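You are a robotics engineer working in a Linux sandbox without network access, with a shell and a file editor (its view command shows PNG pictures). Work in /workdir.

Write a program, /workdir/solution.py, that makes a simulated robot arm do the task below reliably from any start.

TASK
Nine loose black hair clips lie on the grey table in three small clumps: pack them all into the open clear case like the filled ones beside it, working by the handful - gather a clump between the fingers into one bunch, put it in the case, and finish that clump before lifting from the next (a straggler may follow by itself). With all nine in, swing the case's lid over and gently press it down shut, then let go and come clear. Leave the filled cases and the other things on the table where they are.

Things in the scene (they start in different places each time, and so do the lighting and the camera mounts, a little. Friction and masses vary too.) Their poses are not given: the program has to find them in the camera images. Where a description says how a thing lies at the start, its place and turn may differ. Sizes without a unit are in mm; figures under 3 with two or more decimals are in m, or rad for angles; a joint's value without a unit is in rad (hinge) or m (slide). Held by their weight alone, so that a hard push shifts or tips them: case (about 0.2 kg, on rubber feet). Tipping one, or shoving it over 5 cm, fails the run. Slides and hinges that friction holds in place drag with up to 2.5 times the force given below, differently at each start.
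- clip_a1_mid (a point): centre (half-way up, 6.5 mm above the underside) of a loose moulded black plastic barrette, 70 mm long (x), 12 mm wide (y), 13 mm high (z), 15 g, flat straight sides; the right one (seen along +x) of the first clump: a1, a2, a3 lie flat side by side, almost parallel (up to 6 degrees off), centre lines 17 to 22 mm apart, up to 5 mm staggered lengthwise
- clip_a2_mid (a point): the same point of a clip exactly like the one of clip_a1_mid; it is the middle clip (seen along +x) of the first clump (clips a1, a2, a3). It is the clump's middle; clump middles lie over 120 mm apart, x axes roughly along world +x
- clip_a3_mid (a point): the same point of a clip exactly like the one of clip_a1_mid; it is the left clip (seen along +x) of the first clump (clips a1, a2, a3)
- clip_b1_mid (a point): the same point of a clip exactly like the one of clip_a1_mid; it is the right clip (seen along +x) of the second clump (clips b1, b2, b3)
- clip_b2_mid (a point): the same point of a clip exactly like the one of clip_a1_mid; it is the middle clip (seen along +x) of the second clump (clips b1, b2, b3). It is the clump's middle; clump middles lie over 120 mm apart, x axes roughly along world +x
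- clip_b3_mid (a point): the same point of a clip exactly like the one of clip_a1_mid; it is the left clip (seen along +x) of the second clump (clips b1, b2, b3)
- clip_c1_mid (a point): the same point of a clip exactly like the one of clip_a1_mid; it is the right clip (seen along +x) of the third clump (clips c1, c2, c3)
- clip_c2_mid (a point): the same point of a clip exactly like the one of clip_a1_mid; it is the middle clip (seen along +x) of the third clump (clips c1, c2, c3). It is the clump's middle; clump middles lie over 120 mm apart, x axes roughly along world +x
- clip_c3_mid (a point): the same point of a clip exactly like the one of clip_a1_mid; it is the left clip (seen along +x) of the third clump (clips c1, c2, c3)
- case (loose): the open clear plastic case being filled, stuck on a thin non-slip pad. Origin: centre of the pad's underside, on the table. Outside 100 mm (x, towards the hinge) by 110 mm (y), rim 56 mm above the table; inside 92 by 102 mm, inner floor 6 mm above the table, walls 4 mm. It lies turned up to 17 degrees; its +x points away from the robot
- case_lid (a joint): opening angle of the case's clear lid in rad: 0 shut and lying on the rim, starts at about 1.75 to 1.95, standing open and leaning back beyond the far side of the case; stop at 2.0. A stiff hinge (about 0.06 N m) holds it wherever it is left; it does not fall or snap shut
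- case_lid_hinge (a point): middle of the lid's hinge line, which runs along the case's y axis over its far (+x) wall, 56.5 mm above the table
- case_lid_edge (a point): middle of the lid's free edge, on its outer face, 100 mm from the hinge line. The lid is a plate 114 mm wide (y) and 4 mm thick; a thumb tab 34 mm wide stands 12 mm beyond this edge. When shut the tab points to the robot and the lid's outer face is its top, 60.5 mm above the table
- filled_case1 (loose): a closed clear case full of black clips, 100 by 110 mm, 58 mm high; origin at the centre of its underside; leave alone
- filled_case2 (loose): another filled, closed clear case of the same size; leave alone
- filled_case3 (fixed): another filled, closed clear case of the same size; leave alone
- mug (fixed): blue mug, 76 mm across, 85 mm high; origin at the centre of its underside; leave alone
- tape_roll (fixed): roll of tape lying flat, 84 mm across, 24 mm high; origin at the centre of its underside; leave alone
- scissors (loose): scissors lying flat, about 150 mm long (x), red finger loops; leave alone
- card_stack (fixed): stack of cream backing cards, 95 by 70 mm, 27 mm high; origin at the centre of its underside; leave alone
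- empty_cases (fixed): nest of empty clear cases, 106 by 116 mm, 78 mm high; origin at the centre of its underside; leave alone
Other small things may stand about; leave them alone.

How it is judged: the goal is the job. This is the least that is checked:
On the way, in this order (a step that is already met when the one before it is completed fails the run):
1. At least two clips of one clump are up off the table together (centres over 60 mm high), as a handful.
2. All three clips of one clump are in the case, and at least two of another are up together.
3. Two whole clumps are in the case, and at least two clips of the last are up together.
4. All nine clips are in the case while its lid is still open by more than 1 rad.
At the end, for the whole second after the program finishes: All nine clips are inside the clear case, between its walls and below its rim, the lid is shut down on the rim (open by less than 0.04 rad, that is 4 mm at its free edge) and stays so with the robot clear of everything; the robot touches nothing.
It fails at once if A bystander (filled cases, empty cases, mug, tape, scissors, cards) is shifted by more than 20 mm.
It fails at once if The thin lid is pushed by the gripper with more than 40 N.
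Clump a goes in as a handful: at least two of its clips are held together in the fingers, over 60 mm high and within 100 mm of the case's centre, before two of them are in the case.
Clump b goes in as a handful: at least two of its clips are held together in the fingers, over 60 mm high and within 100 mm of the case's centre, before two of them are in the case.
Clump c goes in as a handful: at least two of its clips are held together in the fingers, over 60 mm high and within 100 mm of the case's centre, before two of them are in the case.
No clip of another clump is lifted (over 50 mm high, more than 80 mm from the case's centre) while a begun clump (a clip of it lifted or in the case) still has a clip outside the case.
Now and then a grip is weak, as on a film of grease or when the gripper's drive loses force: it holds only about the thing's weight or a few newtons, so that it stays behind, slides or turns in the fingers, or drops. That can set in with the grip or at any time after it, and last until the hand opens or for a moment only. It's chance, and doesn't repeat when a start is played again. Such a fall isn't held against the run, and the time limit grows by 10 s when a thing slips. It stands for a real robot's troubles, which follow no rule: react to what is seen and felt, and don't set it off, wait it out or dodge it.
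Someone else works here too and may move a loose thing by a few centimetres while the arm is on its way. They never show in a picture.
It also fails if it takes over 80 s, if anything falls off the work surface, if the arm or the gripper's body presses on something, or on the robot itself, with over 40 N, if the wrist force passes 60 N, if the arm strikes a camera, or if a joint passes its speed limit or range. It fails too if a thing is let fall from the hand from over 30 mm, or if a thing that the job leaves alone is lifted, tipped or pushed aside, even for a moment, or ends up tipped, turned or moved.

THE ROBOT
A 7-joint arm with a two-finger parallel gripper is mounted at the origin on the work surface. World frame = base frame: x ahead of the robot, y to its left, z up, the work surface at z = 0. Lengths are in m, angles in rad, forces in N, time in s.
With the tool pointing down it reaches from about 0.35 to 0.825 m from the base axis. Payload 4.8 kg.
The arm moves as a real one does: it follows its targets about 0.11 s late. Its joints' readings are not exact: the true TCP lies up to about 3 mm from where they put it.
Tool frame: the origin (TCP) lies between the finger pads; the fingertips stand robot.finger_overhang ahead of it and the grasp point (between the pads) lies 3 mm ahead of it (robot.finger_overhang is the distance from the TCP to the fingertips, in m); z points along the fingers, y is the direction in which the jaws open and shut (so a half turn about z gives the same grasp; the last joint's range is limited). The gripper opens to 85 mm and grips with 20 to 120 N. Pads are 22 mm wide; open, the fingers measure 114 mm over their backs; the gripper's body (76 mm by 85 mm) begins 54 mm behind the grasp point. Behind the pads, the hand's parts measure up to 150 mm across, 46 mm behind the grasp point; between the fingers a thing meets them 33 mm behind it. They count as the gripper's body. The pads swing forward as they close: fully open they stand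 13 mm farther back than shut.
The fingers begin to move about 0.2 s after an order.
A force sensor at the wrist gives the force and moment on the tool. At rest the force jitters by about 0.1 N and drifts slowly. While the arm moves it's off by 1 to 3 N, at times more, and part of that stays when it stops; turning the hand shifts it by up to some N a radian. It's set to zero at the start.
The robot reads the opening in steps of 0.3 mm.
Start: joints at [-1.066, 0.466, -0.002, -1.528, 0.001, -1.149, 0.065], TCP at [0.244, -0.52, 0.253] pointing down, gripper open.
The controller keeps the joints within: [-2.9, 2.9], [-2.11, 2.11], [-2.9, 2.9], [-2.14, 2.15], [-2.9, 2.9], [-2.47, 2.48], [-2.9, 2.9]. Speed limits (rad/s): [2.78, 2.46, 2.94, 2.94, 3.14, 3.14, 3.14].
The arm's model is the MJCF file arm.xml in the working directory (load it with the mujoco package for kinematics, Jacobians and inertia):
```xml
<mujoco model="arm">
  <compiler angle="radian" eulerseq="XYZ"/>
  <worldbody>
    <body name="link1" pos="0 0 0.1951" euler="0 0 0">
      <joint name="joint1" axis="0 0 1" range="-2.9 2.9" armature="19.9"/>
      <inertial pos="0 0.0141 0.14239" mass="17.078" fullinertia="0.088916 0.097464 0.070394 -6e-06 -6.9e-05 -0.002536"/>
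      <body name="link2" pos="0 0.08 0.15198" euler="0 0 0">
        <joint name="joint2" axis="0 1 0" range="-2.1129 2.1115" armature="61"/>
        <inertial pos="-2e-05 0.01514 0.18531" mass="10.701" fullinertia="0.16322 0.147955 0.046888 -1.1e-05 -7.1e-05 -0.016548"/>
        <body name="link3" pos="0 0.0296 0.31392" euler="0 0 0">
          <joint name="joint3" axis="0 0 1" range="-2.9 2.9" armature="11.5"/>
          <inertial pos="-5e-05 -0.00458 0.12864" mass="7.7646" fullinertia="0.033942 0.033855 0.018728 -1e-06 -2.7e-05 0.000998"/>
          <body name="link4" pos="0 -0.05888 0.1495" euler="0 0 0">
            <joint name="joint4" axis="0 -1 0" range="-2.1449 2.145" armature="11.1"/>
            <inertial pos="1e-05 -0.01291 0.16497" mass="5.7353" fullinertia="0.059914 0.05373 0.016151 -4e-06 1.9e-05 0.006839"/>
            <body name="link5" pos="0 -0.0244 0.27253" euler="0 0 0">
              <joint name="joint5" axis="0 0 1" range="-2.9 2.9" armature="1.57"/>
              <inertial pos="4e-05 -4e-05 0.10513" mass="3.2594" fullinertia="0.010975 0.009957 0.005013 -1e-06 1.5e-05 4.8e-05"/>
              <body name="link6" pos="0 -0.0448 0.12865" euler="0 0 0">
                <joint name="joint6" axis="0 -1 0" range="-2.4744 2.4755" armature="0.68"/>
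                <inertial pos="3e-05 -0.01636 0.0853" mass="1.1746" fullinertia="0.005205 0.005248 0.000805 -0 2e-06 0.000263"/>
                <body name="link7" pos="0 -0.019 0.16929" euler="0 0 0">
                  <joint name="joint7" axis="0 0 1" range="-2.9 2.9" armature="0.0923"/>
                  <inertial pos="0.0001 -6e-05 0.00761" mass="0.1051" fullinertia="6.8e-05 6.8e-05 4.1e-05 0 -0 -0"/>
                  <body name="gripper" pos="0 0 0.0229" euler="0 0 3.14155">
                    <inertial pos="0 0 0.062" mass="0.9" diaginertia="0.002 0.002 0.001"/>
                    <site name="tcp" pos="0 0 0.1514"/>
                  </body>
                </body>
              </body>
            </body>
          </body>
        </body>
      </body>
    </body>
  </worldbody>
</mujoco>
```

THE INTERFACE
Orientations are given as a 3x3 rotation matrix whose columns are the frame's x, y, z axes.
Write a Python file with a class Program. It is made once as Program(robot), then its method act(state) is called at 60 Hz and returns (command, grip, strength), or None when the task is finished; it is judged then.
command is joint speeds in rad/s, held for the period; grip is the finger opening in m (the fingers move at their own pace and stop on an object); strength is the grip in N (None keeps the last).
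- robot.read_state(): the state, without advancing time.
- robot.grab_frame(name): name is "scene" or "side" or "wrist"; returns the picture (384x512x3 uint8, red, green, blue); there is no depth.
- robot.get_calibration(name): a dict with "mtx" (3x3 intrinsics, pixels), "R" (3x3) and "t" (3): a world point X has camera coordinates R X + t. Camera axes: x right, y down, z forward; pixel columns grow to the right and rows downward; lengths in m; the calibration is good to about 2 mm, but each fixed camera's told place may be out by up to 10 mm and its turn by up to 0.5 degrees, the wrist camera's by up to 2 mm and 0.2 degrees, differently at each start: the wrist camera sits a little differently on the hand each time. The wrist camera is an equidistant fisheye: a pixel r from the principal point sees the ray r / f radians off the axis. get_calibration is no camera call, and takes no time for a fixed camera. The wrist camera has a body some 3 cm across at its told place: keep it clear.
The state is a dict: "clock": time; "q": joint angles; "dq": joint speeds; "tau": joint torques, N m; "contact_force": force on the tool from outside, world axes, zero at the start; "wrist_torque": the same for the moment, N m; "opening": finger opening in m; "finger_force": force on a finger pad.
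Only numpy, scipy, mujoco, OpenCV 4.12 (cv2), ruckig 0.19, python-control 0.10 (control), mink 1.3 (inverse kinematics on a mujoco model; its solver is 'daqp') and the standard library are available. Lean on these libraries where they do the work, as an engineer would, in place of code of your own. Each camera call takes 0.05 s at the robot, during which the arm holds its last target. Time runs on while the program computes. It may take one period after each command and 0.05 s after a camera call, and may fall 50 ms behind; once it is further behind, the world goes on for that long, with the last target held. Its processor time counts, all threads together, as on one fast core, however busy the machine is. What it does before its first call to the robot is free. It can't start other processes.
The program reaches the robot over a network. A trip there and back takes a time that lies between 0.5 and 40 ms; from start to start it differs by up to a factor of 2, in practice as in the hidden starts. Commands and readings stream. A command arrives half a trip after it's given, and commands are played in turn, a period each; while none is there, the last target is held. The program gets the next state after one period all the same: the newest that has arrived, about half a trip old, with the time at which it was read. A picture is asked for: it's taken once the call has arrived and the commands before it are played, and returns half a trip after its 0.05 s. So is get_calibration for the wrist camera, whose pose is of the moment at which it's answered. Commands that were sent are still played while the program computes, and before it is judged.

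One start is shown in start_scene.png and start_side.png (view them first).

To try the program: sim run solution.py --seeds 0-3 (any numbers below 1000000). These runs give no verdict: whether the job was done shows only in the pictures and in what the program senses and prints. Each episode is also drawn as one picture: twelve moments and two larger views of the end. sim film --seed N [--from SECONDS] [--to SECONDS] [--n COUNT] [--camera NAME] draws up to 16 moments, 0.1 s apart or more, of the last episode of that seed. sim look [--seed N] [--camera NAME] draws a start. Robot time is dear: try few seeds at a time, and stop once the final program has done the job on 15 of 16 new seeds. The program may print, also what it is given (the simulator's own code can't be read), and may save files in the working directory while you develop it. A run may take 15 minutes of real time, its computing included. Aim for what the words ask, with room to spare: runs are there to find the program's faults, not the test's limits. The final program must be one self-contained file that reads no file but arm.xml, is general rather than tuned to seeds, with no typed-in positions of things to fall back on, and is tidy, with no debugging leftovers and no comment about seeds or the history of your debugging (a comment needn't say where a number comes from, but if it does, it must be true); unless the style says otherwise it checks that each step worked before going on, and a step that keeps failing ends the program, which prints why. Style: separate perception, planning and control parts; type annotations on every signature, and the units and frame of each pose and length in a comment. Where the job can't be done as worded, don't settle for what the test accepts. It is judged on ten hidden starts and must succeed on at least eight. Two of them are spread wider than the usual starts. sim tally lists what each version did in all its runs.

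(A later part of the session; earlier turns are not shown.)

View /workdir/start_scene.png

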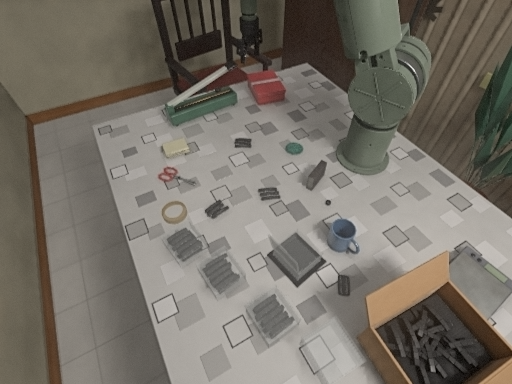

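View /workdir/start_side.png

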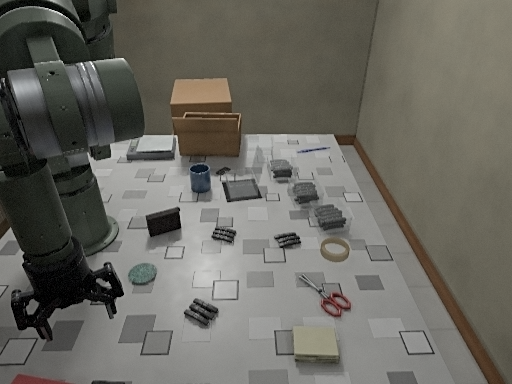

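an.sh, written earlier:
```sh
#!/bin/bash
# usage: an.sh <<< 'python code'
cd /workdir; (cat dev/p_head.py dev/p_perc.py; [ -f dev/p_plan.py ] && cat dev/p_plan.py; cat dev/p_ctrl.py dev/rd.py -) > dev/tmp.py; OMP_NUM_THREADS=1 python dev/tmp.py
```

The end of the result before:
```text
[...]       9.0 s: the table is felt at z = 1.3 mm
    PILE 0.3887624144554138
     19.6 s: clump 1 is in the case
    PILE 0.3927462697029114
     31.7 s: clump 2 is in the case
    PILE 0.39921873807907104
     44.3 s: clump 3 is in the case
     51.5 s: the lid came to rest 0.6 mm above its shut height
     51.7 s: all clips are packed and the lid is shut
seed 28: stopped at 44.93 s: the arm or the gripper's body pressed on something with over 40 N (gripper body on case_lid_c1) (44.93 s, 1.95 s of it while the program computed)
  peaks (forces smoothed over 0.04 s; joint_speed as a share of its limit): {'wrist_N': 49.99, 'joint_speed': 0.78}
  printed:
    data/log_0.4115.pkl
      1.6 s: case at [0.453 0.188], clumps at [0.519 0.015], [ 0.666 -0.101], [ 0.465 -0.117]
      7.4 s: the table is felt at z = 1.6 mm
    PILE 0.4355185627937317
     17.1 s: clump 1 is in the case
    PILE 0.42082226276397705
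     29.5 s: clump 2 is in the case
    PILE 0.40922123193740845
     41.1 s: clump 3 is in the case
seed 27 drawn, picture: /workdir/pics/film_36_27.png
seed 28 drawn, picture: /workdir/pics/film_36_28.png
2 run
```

```bash
cd /workdir && sim film --seed 28 --from 42 --to 44.9 --n 8 --camera side; dev/an.sh <<'E'
S,T=load('0.4115')
print([round(l['st']['clock'],1) for l in S])
for l in S[-4:]:
    c=find_case(mkview(l),np.array([.45,.19]),(.15,.15)); print(l['st']['clock'],c)
trace(T,42.3,45,3)
sheet([overlay(l,sc=1.4) for l in S[-2:]],2)
E
```

```text
picture: /workdir/pics/part_1_28.png
[1.6, 4.4, 11.3, 12.5, 17.1, 19.4, 23.9, 25.0, 29.5, 31.4, 35.6, 36.8, 41.1, 42.1]
35.6167 Pose(xy=array([0.4537, 0.1853]), yaw=-0.22337633610534854)
36.8333 Pose(xy=array([0.454 , 0.1867]), yaw=-0.2200314247209506)
41.1 Pose(xy=array([0.4537, 0.1863]), yaw=-0.22056287801319652)
42.1333 Pose(xy=array([0.4538, 0.1864]), yaw=-0.22029544091383377)
42.342 cmd [454.4 186.6 213.6] err [-1.   0.8  0.7] F [-0.2  0.1  0.3] o 0.0 g 0.0 ff 0.0 dq 0.016
42.392 cmd [457.9 185.8 213.6] err [-4.8  1.4  0.1] F [-0.4 -0.4  0.1] o 0.0 g 0.0 ff 0.0 dq 0.036
42.442 cmd [464.3 184.3 213.6] err [-11.6   2.6  -1. ] F [-1.  -0.1 -0. ] o 0.0 g 0.0 ff 0.0 dq 0.077
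42.492 cmd [473.6 182.2 213.6] err [-20.    4.3  -2.2] F [-1.8  0.4  0.2] o 0.0 g 0.0 ff 0.0 dq 0.170
42.542 cmd [485.5 179.5 213.6] err [-27.8   5.8  -2.8] F [-2.4 -0.1  0.6] o 0.0 g 0.0 ff 0.0 dq 0.295
42.592 cmd [499.2 176.4 213.6] err [-33.6   6.7  -2.7] F [-2.1  0.5 -1.3] o 0.0 g 0.0 ff 0.0 dq 0.450
42.642 cmd [513.7 173.1 213.6] err [-37.    7.1  -1.9] F [-0.9  0.8 -0.7] o 0.0 g 0.0 ff 0.0 dq 0.588
42.692 cmd [528.3 169.8 213.6] err [-38.2   7.7  -0.9] F [-1.7  0.6  0.2] o 0.0 g 0.0 ff 0.0 dq 0.693
42.742 cmd [541.9 166.7 213.6] err [-37.1   7.8   0.2] F [-2.1  2.5  0.6] o 0.0 g 0.0 ff 0.0 dq 0.762
42.792 cmd [553.7 164.  213.6] err [-33.7   7.1   1.1] F [-2.8  2.2  0.5] o 0.0 g 0.0 ff 0.0 dq 0.784
42.842 cmd [563.  162.  213.6] err [-27.9   5.7   1.8] F [-3.   0.9 -0.9] o 0.0 g 0.0 ff 0.0 dq 0.756
42.892 cmd [569.2 160.8 213.2] err [-20.6   3.7   2.5] F [0.4 1.4 0.5] o 0.0 g 0.0 ff 0.0 dq 0.680
42.942 cmd [572.7 160.6 211.7] err [-12.6   1.3   4. ] F [ 1.5 -1.  -0.5] o 0.0 g 0.0 ff 0.0 dq 0.550
42.992 cmd [574.2 160.4 208.2] err [-5.5 -0.4  6.6] F [ 0.8 -0.1  0.7] o 0.0 g 0.0 ff 0.0 dq 0.383
43.042 cmd [574.5 160.3 202.5] err [-0.3 -1.1 10. ] F [0.9 0.7 0.6] o 0.0 g 0.0 ff 0.0 dq 0.223
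43.092 cmd [574.5 160.2 195.3] err [ 1.  -1.  12.9] F [ 1.9 -0.5  0.8] o 0.0 g 0.0 ff 0.0 dq 0.172
43.142 cmd [574.5 160.  187.7] err [ 0.7 -0.2 15.7] F [-0.4 -1.7  0.9] o 0.0 g 0.0 ff 0.0 dq 0.203
43.192 cmd [574.5 159.9 180.4] err [ 2.7  1.1 18.1] F [-1.6 -0.5  0.6] o 0.0 g 0.0 ff 0.0 dq 0.329
43.242 cmd [574.5 159.8 174.4] err [ 3.4  1.7 18.6] F [-0.1 -1.  -0.2] o 0.0 g 0.0 ff 0.0 dq 0.311
43.292 cmd [574.5 159.6 170.4] err [ 2.7  1.8 16.6] F [-0.5  1.   0.6] o 0.0 g 0.0 ff 0.0 dq 0.285
43.342 cmd [574.1 159.8 168.6] err [ 1.8  1.3 12.8] F [-1.2  0.3 -0.6] o 0.0 g 0.0 ff 0.0 dq 0.229
43.392 cmd [572.6 160.5 168.2] err [2.2 0.4 8.8] F [ 0.2 -0.8 -0.9] o 0.0 g 0.0 ff 0.0 dq 0.152
43.442 cmd [569.8 161.2 168.3] err [ 4.5 -0.5  5.8] F [-0.2 -0.1 -0.3] o 0.0 g 0.0 ff 0.0 dq 0.095
43.492 cmd [566.3 161.8 168.2] err [ 7.6 -1.5  4.4] F [-0.2 -0.  -0.1] o 0.0 g 0.0 ff 0.0 dq 0.077
43.542 cmd [562.8 162.5 168. ] err [10.  -2.8  3. ] F [ 0.4  0.6 -0.2] o 0.0 g 0.0 ff 0.0 dq 0.124
43.592 cmd [559.3 163.2 167.9] err [10.6 -3.8  0.6] F [-0.2  0.7 -0. ] o 0.0 g 0.0 ff 0.0 dq 0.190
43.642 cmd [555.8 163.9 167.8] err [ 9.8 -4.3 -1.7] F [-1.4 -0.6 -1.6] o 0.0 g 0.0 ff 0.0 dq 0.232
43.692 cmd [552.3 164.6 167.6] err [ 8.5 -4.2 -3.2] F [-1.6 -0.1 -0.9] o 0.0 g 0.0 ff 0.0 dq 0.239
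43.742 cmd [548.8 165.3 167.5] err [ 7.6 -3.7 -3.5] F [-0.7  0.7 -0.4] o 0.0 g 0.0 ff 0.0 dq 0.224
43.792 cmd [545.3 165.9 167.4] err [ 7.4 -2.8 -2.6] F [ 1.  -0.9  0.8] o 0.0 g 0.0 ff 0.8 dq 0.206
43.842 cmd [541.8 166.6 167.2] err [ 7.7 -1.8 -1.1] F [ 1.  -0.2 -1.4] o 0.0 g 0.0 ff 0.4 dq 0.195
43.892 cmd [538.3 167.3 167.1] err [ 8.1 -0.9  0.5] F [ 0.8  1.1 -0.3] o 0.0 g 0.0 ff 0.5 dq 0.190
43.942 cmd [534.8 168.  167. ] err [ 8.5 -0.1  1.8] F [ 1.5 -0.3  0.4] o 0.0 g 0.0 ff 0.5 dq 0.190
43.992 cmd [531.3 168.7 166.8] err [8.8 0.1 2.6] F [-0.4 -0.9  0.5] o 0.0 g 0.0 ff 0.5 dq 0.194
44.042 cmd [527.8 169.4 166.7] err [ 9.1 -0.2  2.9] F [1.  0.2 0.6] o 0.0 g 0.0 ff 0.6 dq 0.197
44.092 cmd [524.3 170.  166.6] err [ 9.  -0.5  2.7] F [ 0.6 -0.9  0.7] o 0.0 g 0.0 ff 0.5 dq 0.197
44.142 cmd [520.8 170.8 166.2] err [ 8.8 -0.8  2.3] F [ 0.1 -1.2 -0.2] o 0.0 g 0.0 ff 0.5 dq 0.196
44.192 cmd [517.3 171.5 165.8] err [ 8.6 -1.   1.9] F [ 1.  -0.6 -0.9] o 0.0 g 0.0 ff 0.5 dq 0.197
44.242 cmd [513.8 172.3 165.5] err [ 8.5 -1.   1.5] F [ 0.1 -0.8  0.5] o 0.0 g 0.0 ff 0.5 dq 0.200
44.292 cmd [510.3 173.  165.1] err [ 8.5 -1.1  1.3] F [ 0.8 -0.   0.2] o 0.0 g 0.0 ff 0.5 dq 0.206
44.342 cmd [506.8 173.8 164.5] err [ 8.5 -1.2  1. ] F [ 0.7 -0.2 -0.6] o 0.0 g 0.0 ff 0.5 dq 0.212
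44.392 cmd [503.3 174.6 163.6] err [ 8.2 -1.3  1. ] F [ 1.7 -0.2  1.1] o 0.0 g 0.0 ff 0.9 dq 0.202
44.442 cmd [499.8 175.3 162.7] err [ 8.1 -1.2  1.2] F [ 2.5 -0.3  1.4] o 0.0 g 0.0 ff 0.9 dq 0.186
44.492 cmd [496.3 176.1 161.7] err [ 8.1 -0.4  1.6] F [ 2.1 -0.2  1.5] o 0.0 g 0.0 ff 0.8 dq 0.171
44.542 cmd [492.8 176.9 160.6] err [8.5 0.3 2.6] F [ 1.4 -0.2  0.5] o 0.0 g 0.0 ff 0.8 dq 0.168
44.592 cmd [489.3 177.6 159. ] err [9.  0.2 4. ] F [2.6 1.  1.7] o 0.0 g 0.0 ff 1.1 dq 0.176
44.642 cmd [485.8 178.4 157.2] err [ 9.3 -0.3  4.8] F [1.7 0.5 2.5] o 0.0 g 0.0 ff 1.0 dq 0.190
44.692 cmd [482.3 179.2 155.5] err [ 9.4 -0.9  5.1] F [2.7 0.4 2.7] o 0.0 g 0.0 ff 0.9 dq 0.203
44.742 cmd [478.8 180.  153.4] err [ 9.3 -1.4  5.3] F [ 1.4 -0.2  1.3] o 0.0 g 0.0 ff 0.9 dq 0.209
44.792 cmd [475.3 180.8 150.6] err [ 9.1 -1.9  6. ] F [ 1.2 -1.3  1.6] o 0.0 g 0.0 ff 0.8 dq 0.209
44.842 cmd [471.8 181.5 147.8] err [ 8.8 -1.9  6.4] F [ 0.5 -1.2  2.5] o 0.0 g 0.0 ff 0.8 dq 0.208
44.892 cmd [468.6 182.3 144.8] err [ 8.4 -1.7  6.8] F [ 2.8 -2.8 25. ] o -0.0 g 0.0 ff 0.8 dq 0.195
```

View /workdir/pics/part_1_28.png

View /workdir/pics/v0.png

```bash
cd /workdir && sim film --seed 28 --from 43.8 --to 44.93 --n 6 --camera wrist;  dev/an.sh <<'E'
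print(lid_path())
for k in recent(14):
    S,T=load(k); t=T[-1][0]['clock']
    F=np.array([x[0]['contact_force'] for x in T[-520:]]); tt=np.array([x[0]['clock'] for x in T[-520:]])
    P=np.array([KIN.tool(x[0]['q'])[:3,3] for x in T[-520:]])
    m=(P[:,2]>.105)&(P[:,2]<.16)&(tt>t-5.5)&(tt<t-1)
    if m.any(): print(k,round(t,1),'max Fz in swing %.1f at z %.3f'%(F[m,2].max(),P[m,2][F[m,2].argmax()]), T[-1][2][3:].round(2))
E
```

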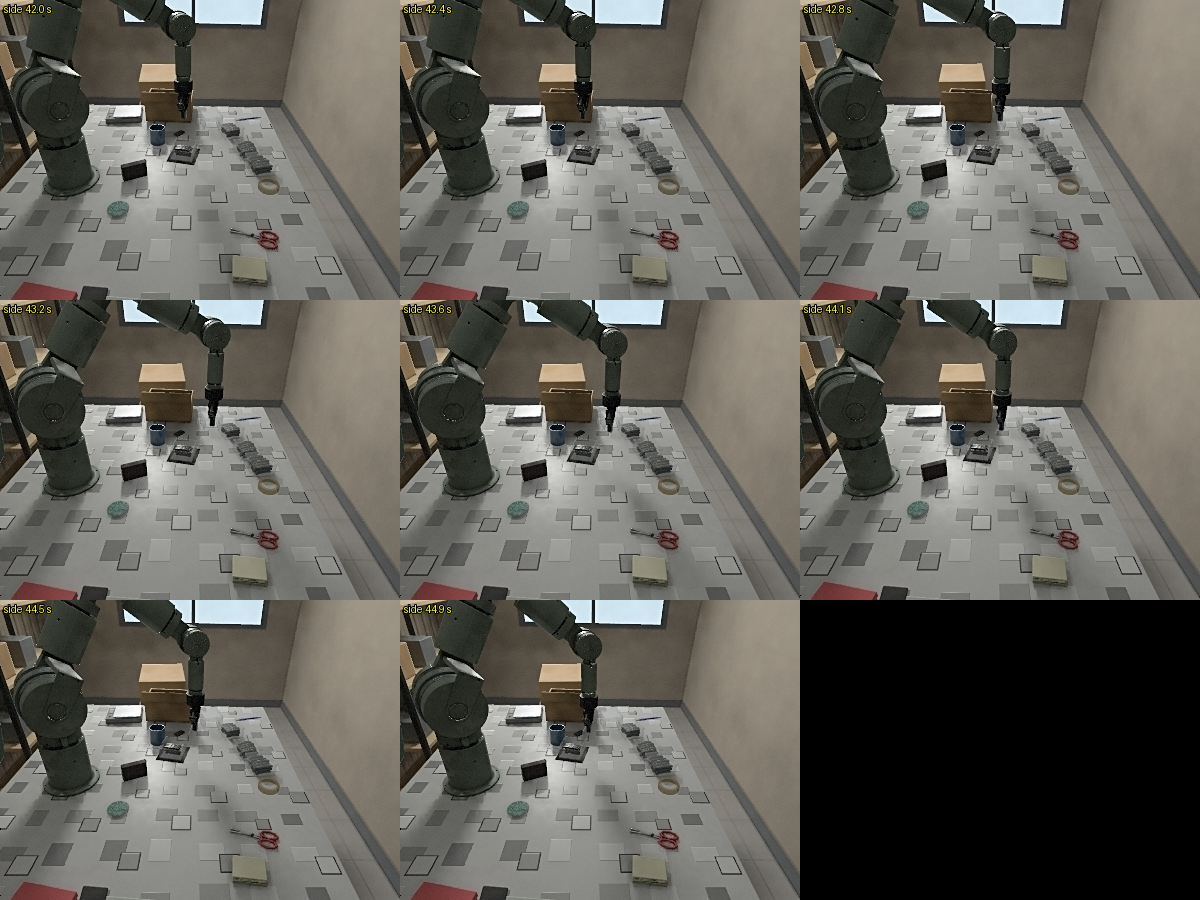

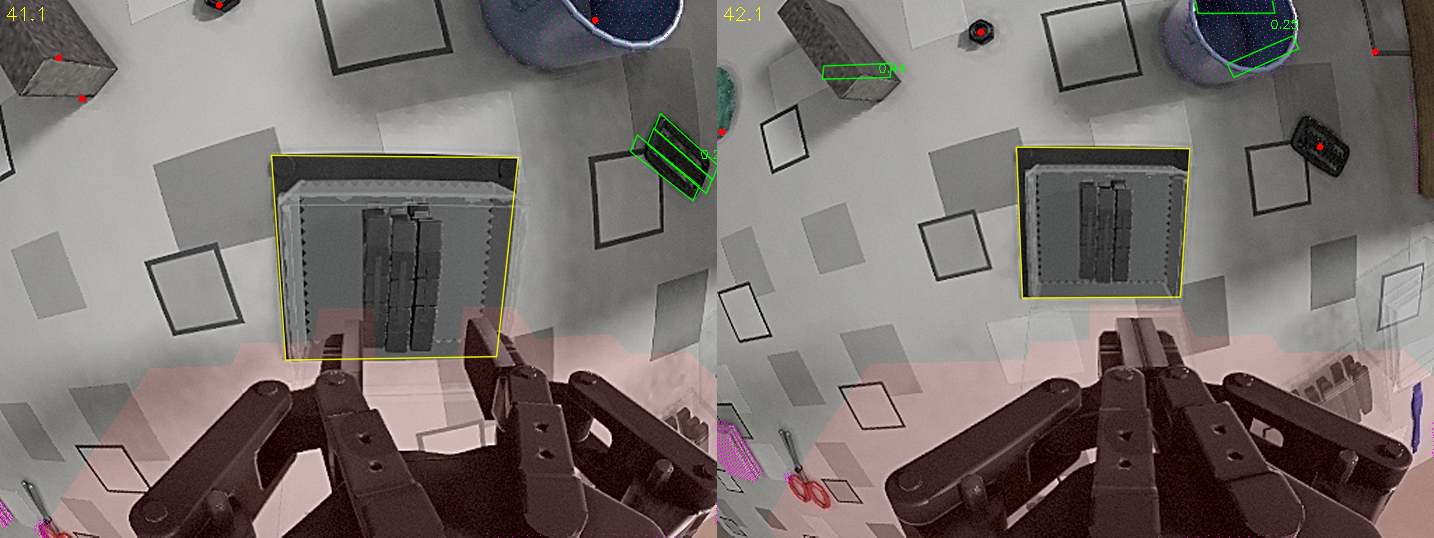

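```text
picture: /workdir/pics/part_2_28.png
[[ 0.1236  0.1445]
 [ 0.065   0.1425]
 [ 0.0499  0.1401]
 [ 0.0359  0.1352]
 [ 0.0232  0.1279]
 [ 0.0122  0.1188]
 [ 0.0033  0.108 ]
 [-0.0034  0.0961]
 [-0.0078  0.0834]
 [-0.0097  0.0705]]
0.4398 48.3 max Fz in swing 2.8 at z 0.150 [3.12 0.  ]
0.4518 48.3 max Fz in swing 3.1 at z 0.157 [3.06 0.  ]
0.4298 47.9 max Fz in swing 4.3 at z 0.123 [ 2.92 -0.25]
0.4266 49.8 max Fz in swing 3.6 at z 0.137 [3.33 0.5 ]
0.4150 57.2 max Fz in swing 5.5 at z 0.112 [3.23 0.75]
0.4308 53.4 max Fz in swing 3.6 at z 0.141 [2.85 0.25]
0.4439 56.1 max Fz in swing 3.6 at z 0.132 [3.24 0.25]
0.4504 62.5 max Fz in swing 4.1 at z 0.121 [ 3.16 -0.  ]
0.4215 66.6 max Fz in swing 4.1 at z 0.137 [3.25 0.5 ]
0.4585 54.7 max Fz in swing 2.5 at z 0.106 [2.96 0.  ]
0.4352 76.9 max Fz in swing 2.9 at z 0.130 [ 2.86 -0.25]
0.4459 59.2 max Fz in swing 3.1 at z 0.152 [ 2.9  -0.25]
0.4115 44.9 max Fz in swing 1.9 at z 0.110 [ 2.92 -0.25]
0.4381 51.7 max Fz in swing 3.0 at z 0.149 [ 2.84 -0.25]
```

View /workdir/pics/part_2_28.png

```bash
cd /workdir && dev/an.sh <<'E'
for k in recent(30):
    S,T=load(k)
    if len(S)<8 or T[-1][0]['clock']<44: continue
    a=find_case(mkview(S[-2]),np.array([.52,.15]),(.2,.25)); b=find_case(mkview(S[-1]),np.array([.52,.15]),(.2,.25))
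    t0=S[-2]['st']['clock']
    ff=np.array([x[0]['finger_force'] for x in T if t0+1.6<x[0]['clock']<t0+3.3])
    print(k,round(t0,1),round(S[-1]['st']['clock'],1), None if not(a and b) else ((a.to_local(b.xy)*1e3).round(1), round(b.yaw-a.yaw,3)), np.median(ff).round(2) if len(ff) else '')
E
```

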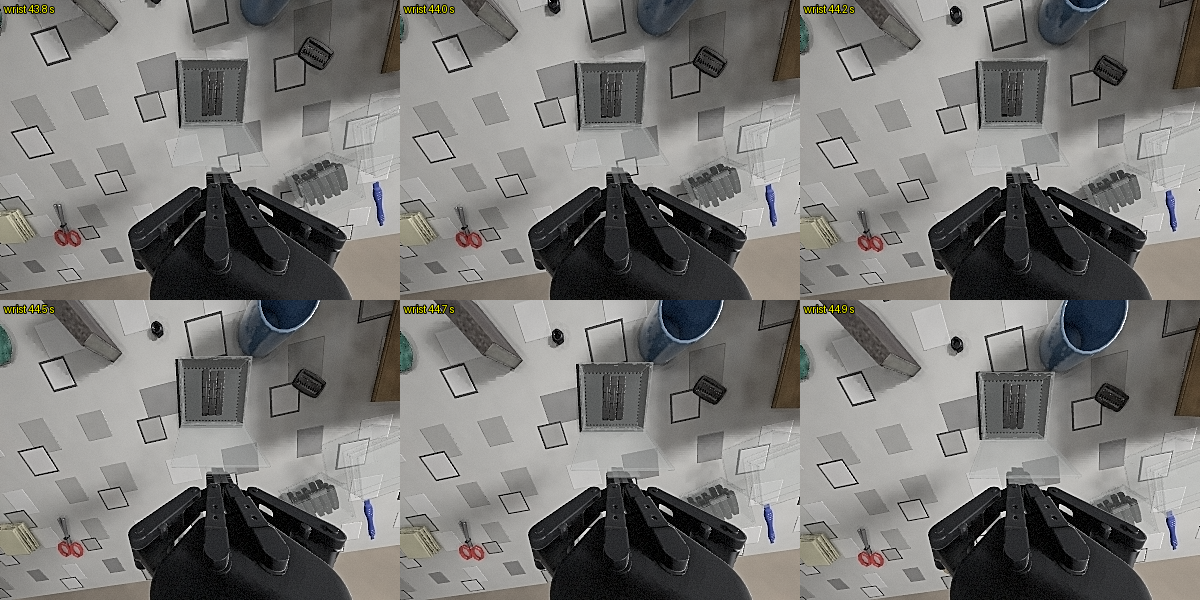

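```text
0.4487 48.0 49.3 None 0.0
0.4360 35.5 40.3 (array([-0.4, -0.1]), 0.005) 20.11
0.4462 38.0 42.8 (array([ 0.5, -0.3]), 0.003) 20.33
0.4296 38.0 42.8 (array([0.2, 0.4]), 0.004) 20.21
0.4724 45.0 49.7 (array([ 0. , -0.3]), -0.001) 20.44
0.4524 43.9 48.5 (array([-0. , -1.2]), 0.003) 20.17
0.4637 42.4 47.0 (array([-0.7, -0.9]), 0.001) 20.58
0.4286 45.5 47.7 (array([-6. , -3.3]), -0.003) 0.0
0.4059 34.4 39.0 (array([-0.2,  0.2]), 0.003) 20.42
0.4659 36.9 41.4 (array([ 0.6, -0.4]), -0.0) 20.29
0.4587 39.9 44.5 (array([ 0.2, -0.3]), 0.002) 20.47
0.4398 37.1 41.7 (array([ 1. , -0.2]), 0.002) 20.11
0.4518 37.4 41.9 None 20.39
0.4298 37.0 41.5 (array([ 0.7, -0.3]), 0.002) 20.24
0.4266 38.6 43.2 (array([-0.4,  0.4]), 0.003) 20.47
0.4150 50.6 57.2 (array([-205.8,  -38.8]), 0.172) 0.97
0.4308 46.8 53.4 None 0.71
0.4439 49.7 56.1 (array([0.1, 0.1]), 0.0) 0.59
0.4504 55.9 62.5 None 0.82
0.4215 60.0 66.6 None 0.8
0.4585 48.2 54.7 None 0.38
0.4352 70.4 76.9 (array([-0.3,  0.5]), 0.005) 0.49
0.4459 52.8 59.2 (array([0.6, 0.3]), 0.004) 0.7
0.4115 41.1 42.1 (array([0.2, 0.1]), -0.0) 0.0
0.4381 45.4 51.7 None 0.61
```

```bash
cd /workdir && cat > dev/lidsim.py <<'E'
import mujoco, numpy as np, ruckig
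def model(mu,muf,M,mass,a0):
    return mujoco.MjModel.from_xml_string(f'''<mujoco><compiler angle="radian"/><option timestep="0.001" cone="elliptic" impratio="10" integrator="implicitfast" noslip_iterations="3"/>
<default><geom solref="0.004 1" friction="0.01"/></default>
<worldbody><geom type="plane" size="1 1 .1" friction="{mu}" contype="1" conaffinity="1"/>
<body name="case"><freejoint/><geom type="box" size=".065 .07 .001" pos="0 0 .001" mass="0.01"/>
<geom type="box" size=".05 .055 .027" pos="0 0 .029" mass="{mass-.04}" contype="0" conaffinity="0"/>
<body pos=".05 0 .0565"><joint name="h" axis="0 1 0" frictionloss="{M}" range="0 2" solreffriction="0.003 1" solimpfriction="0.999 0.999 0.001" armature="1e-5"/>
<geom type="box" size=".05 .057 .002" pos="-.05 0 .002" mass=".028" contype="2" conaffinity="2"/>
<geom type="box" size=".006 .017 .002" pos="-.106 0 .002" mass=".002" contype="2" conaffinity="2"/></body></body>
<body name="f"><joint type="slide" axis="1 0 0"/><joint type="slide" axis="0 0 1"/>
<geom type="box" size=".011 .008 .019" pos="0 0 .019" mass="10" friction="{muf}" contype="2" conaffinity="2"/>
<geom name="link" type="box" size=".02 .03 .02" pos="0 0 .06" mass="1" friction=".3" contype="2" conaffinity="2"/></body>
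</worldbody><actuator></actuator></mujoco>''')
def traj(way):
    g=ruckig.Ruckig(2,.001); i=ruckig.InputParameter(2); o=ruckig.OutputParameter(2)
    i.current_position=list(way[0][0]); i.max_acceleration=[1.2]*2; i.max_jerk=[7]*2; i.synchronization=ruckig.Synchronization.Phase
    out=[]
    for p,v,b in way[1:]:
        i.target_position=list(p); i.max_velocity=[v,v]
        while True:
            r=g.update(i,o); o.pass_to_input(i); out.append(o.new_position)
            if r!=ruckig.Result.Working or np.linalg.norm(np.array(p)-o.new_position)<b: break
    return np.array(out)
def run(P,mu,muf,M,mass,a0):
    m=model(mu,muf,M,mass,a0); d=mujoco.MjData(m); d.qpos[7]=a0; d.qpos[8:]=P[0]
    V=np.gradient(P,.001,axis=0); tilt=0; hit=False; link=m.geom('link').id
    for p,v in zip(P,V):
        d.qpos[8:]=p; d.qvel[7:]=v; mujoco.mj_step(m,d); tilt=max(tilt,abs(2*np.arcsin(d.qpos[5])))
        if (d.contact.geom==link).any(): hit=True; break
    return -d.qpos[0]*1e3,tilt,d.qpos[7],hit
def table(name,P):
    print(name,'%.1fs'%(len(P)/1e3))
    for mass in (.335,.28):
      for muf in (.5,1.):
        row=[]
        for mu in (.25,.3,.35,.4,.45,.6,1.):
            s,t,a,h=run(P,mu,muf,.15,mass,1.95); row.append('%3.0f/%.2f/%.1f%s'%(s,t,a,'!' if h else ' '))
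        print('  m',mass,'muf',muf,' '.join(row))
H=np.array([.05,.0565])
def arc(angles,radii): return H+radii[:,None]*np.c_[-np.cos(angles),np.sin(angles)]+.004*np.c_[np.sin(angles),np.cos(angles)]+(.011,0)
if __name__=='__main__':
    A=arc(np.linspace(np.pi/2,.14,9),np.linspace(.086,.072,9))
    table('now',traj([((.1236,.1445),0,0)]+[(p,.07,.009) for p in A]))
    for v in (.07,.15,.25):
        A=arc(np.linspace(np.pi/2,.14,9),np.linspace(.094,.066,9))
        table(f'spiral {v}',traj([((.1236+v*.15,.156+v*.015),0,0)]+[(p,v,.009+v*v/2.4+(v-.07)*.08) for p in A[:-1]]+[(A[-1],v,0)]))
E
OMP_NUM_THREADS=1 python dev/lidsim.py
```

```text
now 2.3s
  m 0.335 muf 0.5  61/0.00/1.7!  45/0.00/1.6!  29/0.00/1.4!   0/0.00/0.3    0/0.00/0.3    0/0.00/0.3    0/0.00/0.3 
  m 0.335 muf 1.0  51/0.00/1.7!  27/0.00/0.4    3/0.00/0.3    0/0.00/0.3    0/0.00/0.3    0/0.00/0.3    0/0.00/0.3 
  m 0.28 muf 0.5  70/0.00/1.8!  58/0.00/1.7!  42/0.00/1.6!  29/0.00/1.4!   2/0.00/0.3    0/0.00/0.3    0/0.00/0.3 
  m 0.28 muf 1.0  63/0.00/1.7!  42/0.00/1.6!  17/0.00/0.3    1/0.00/0.3    0/0.00/0.3    0/0.00/0.3    0/0.00/0.3 
spiral 0.07 2.7s
  m 0.335 muf 0.5  63/0.00/1.7!  44/0.00/1.6!  18/0.00/0.2    0/0.00/0.1    0/0.00/0.1    0/0.00/0.1    0/0.00/0.1 
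  m 0.335 muf 1.0  49/0.00/1.6!  21/0.00/0.2    2/0.00/0.1    0/0.00/0.1    0/0.00/0.1    0/0.00/0.1    0/0.00/0.1 
  m 0.28 muf 0.5  71/0.00/1.8!  59/0.00/1.7!  42/0.00/1.5!  20/0.00/0.2    1/0.00/0.1    0/0.00/0.1    0/0.00/0.1 
  m 0.28 muf 1.0  63/0.00/1.7!  41/0.00/1.5!  13/0.00/0.2    1/0.00/0.1    0/0.00/0.1    0/0.00/0.1    0/0.00/0.1 
spiral 0.15 1.5s
  m 0.335 muf 0.5  69/0.00/1.8!  58/0.00/1.7!  37/0.00/1.5!   4/0.00/0.1    0/0.00/0.1    0/0.00/0.1    0/0.00/0.1 
  m 0.335 muf 1.0  66/0.00/1.8!  47/0.00/1.6!  12/0.00/0.2    2/0.00/0.1    1/0.00/0.1    0/0.00/0.1    0/0.00/0.1 
  m 0.28 muf 0.5  74/0.00/1.8!  67/0.00/1.8!  60/0.00/1.7!  40/0.00/1.5!   6/0.00/0.2    0/0.00/0.1    0/0.00/0.1 
  m 0.28 muf 1.0  73/0.00/1.8!  63/0.00/1.7!  40/0.00/1.5!  10/0.00/0.2    2/0.00/0.1    1/0.00/0.1    0/0.00/0.1 
spiral 0.25 1.2s
  m 0.335 muf 0.5  63/0.00/1.8!  51/0.00/1.7!  33/0.00/1.5!   3/0.00/0.1    0/0.00/0.1    0/0.00/0.1    0/0.00/0.1 
  m 0.335 muf 1.0  63/0.00/1.8!  44/0.00/1.6!  15/0.00/0.2    3/0.00/0.1    2/0.00/0.1    0/0.00/0.1    0/0.00/0.1 
  m 0.28 muf 0.5  70/0.00/1.8!  65/0.00/1.8!  53/0.00/1.7!  36/0.00/1.5!   5/0.00/0.2    0/0.00/0.1    0/0.00/0.1 
  m 0.28 muf 1.0  69/0.00/1.8!  60/0.00/1.7!  42/0.00/1.6!  11/0.00/0.2    3/0.00/0.1    1/0.00/0.1    0/0.00/0.1
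```

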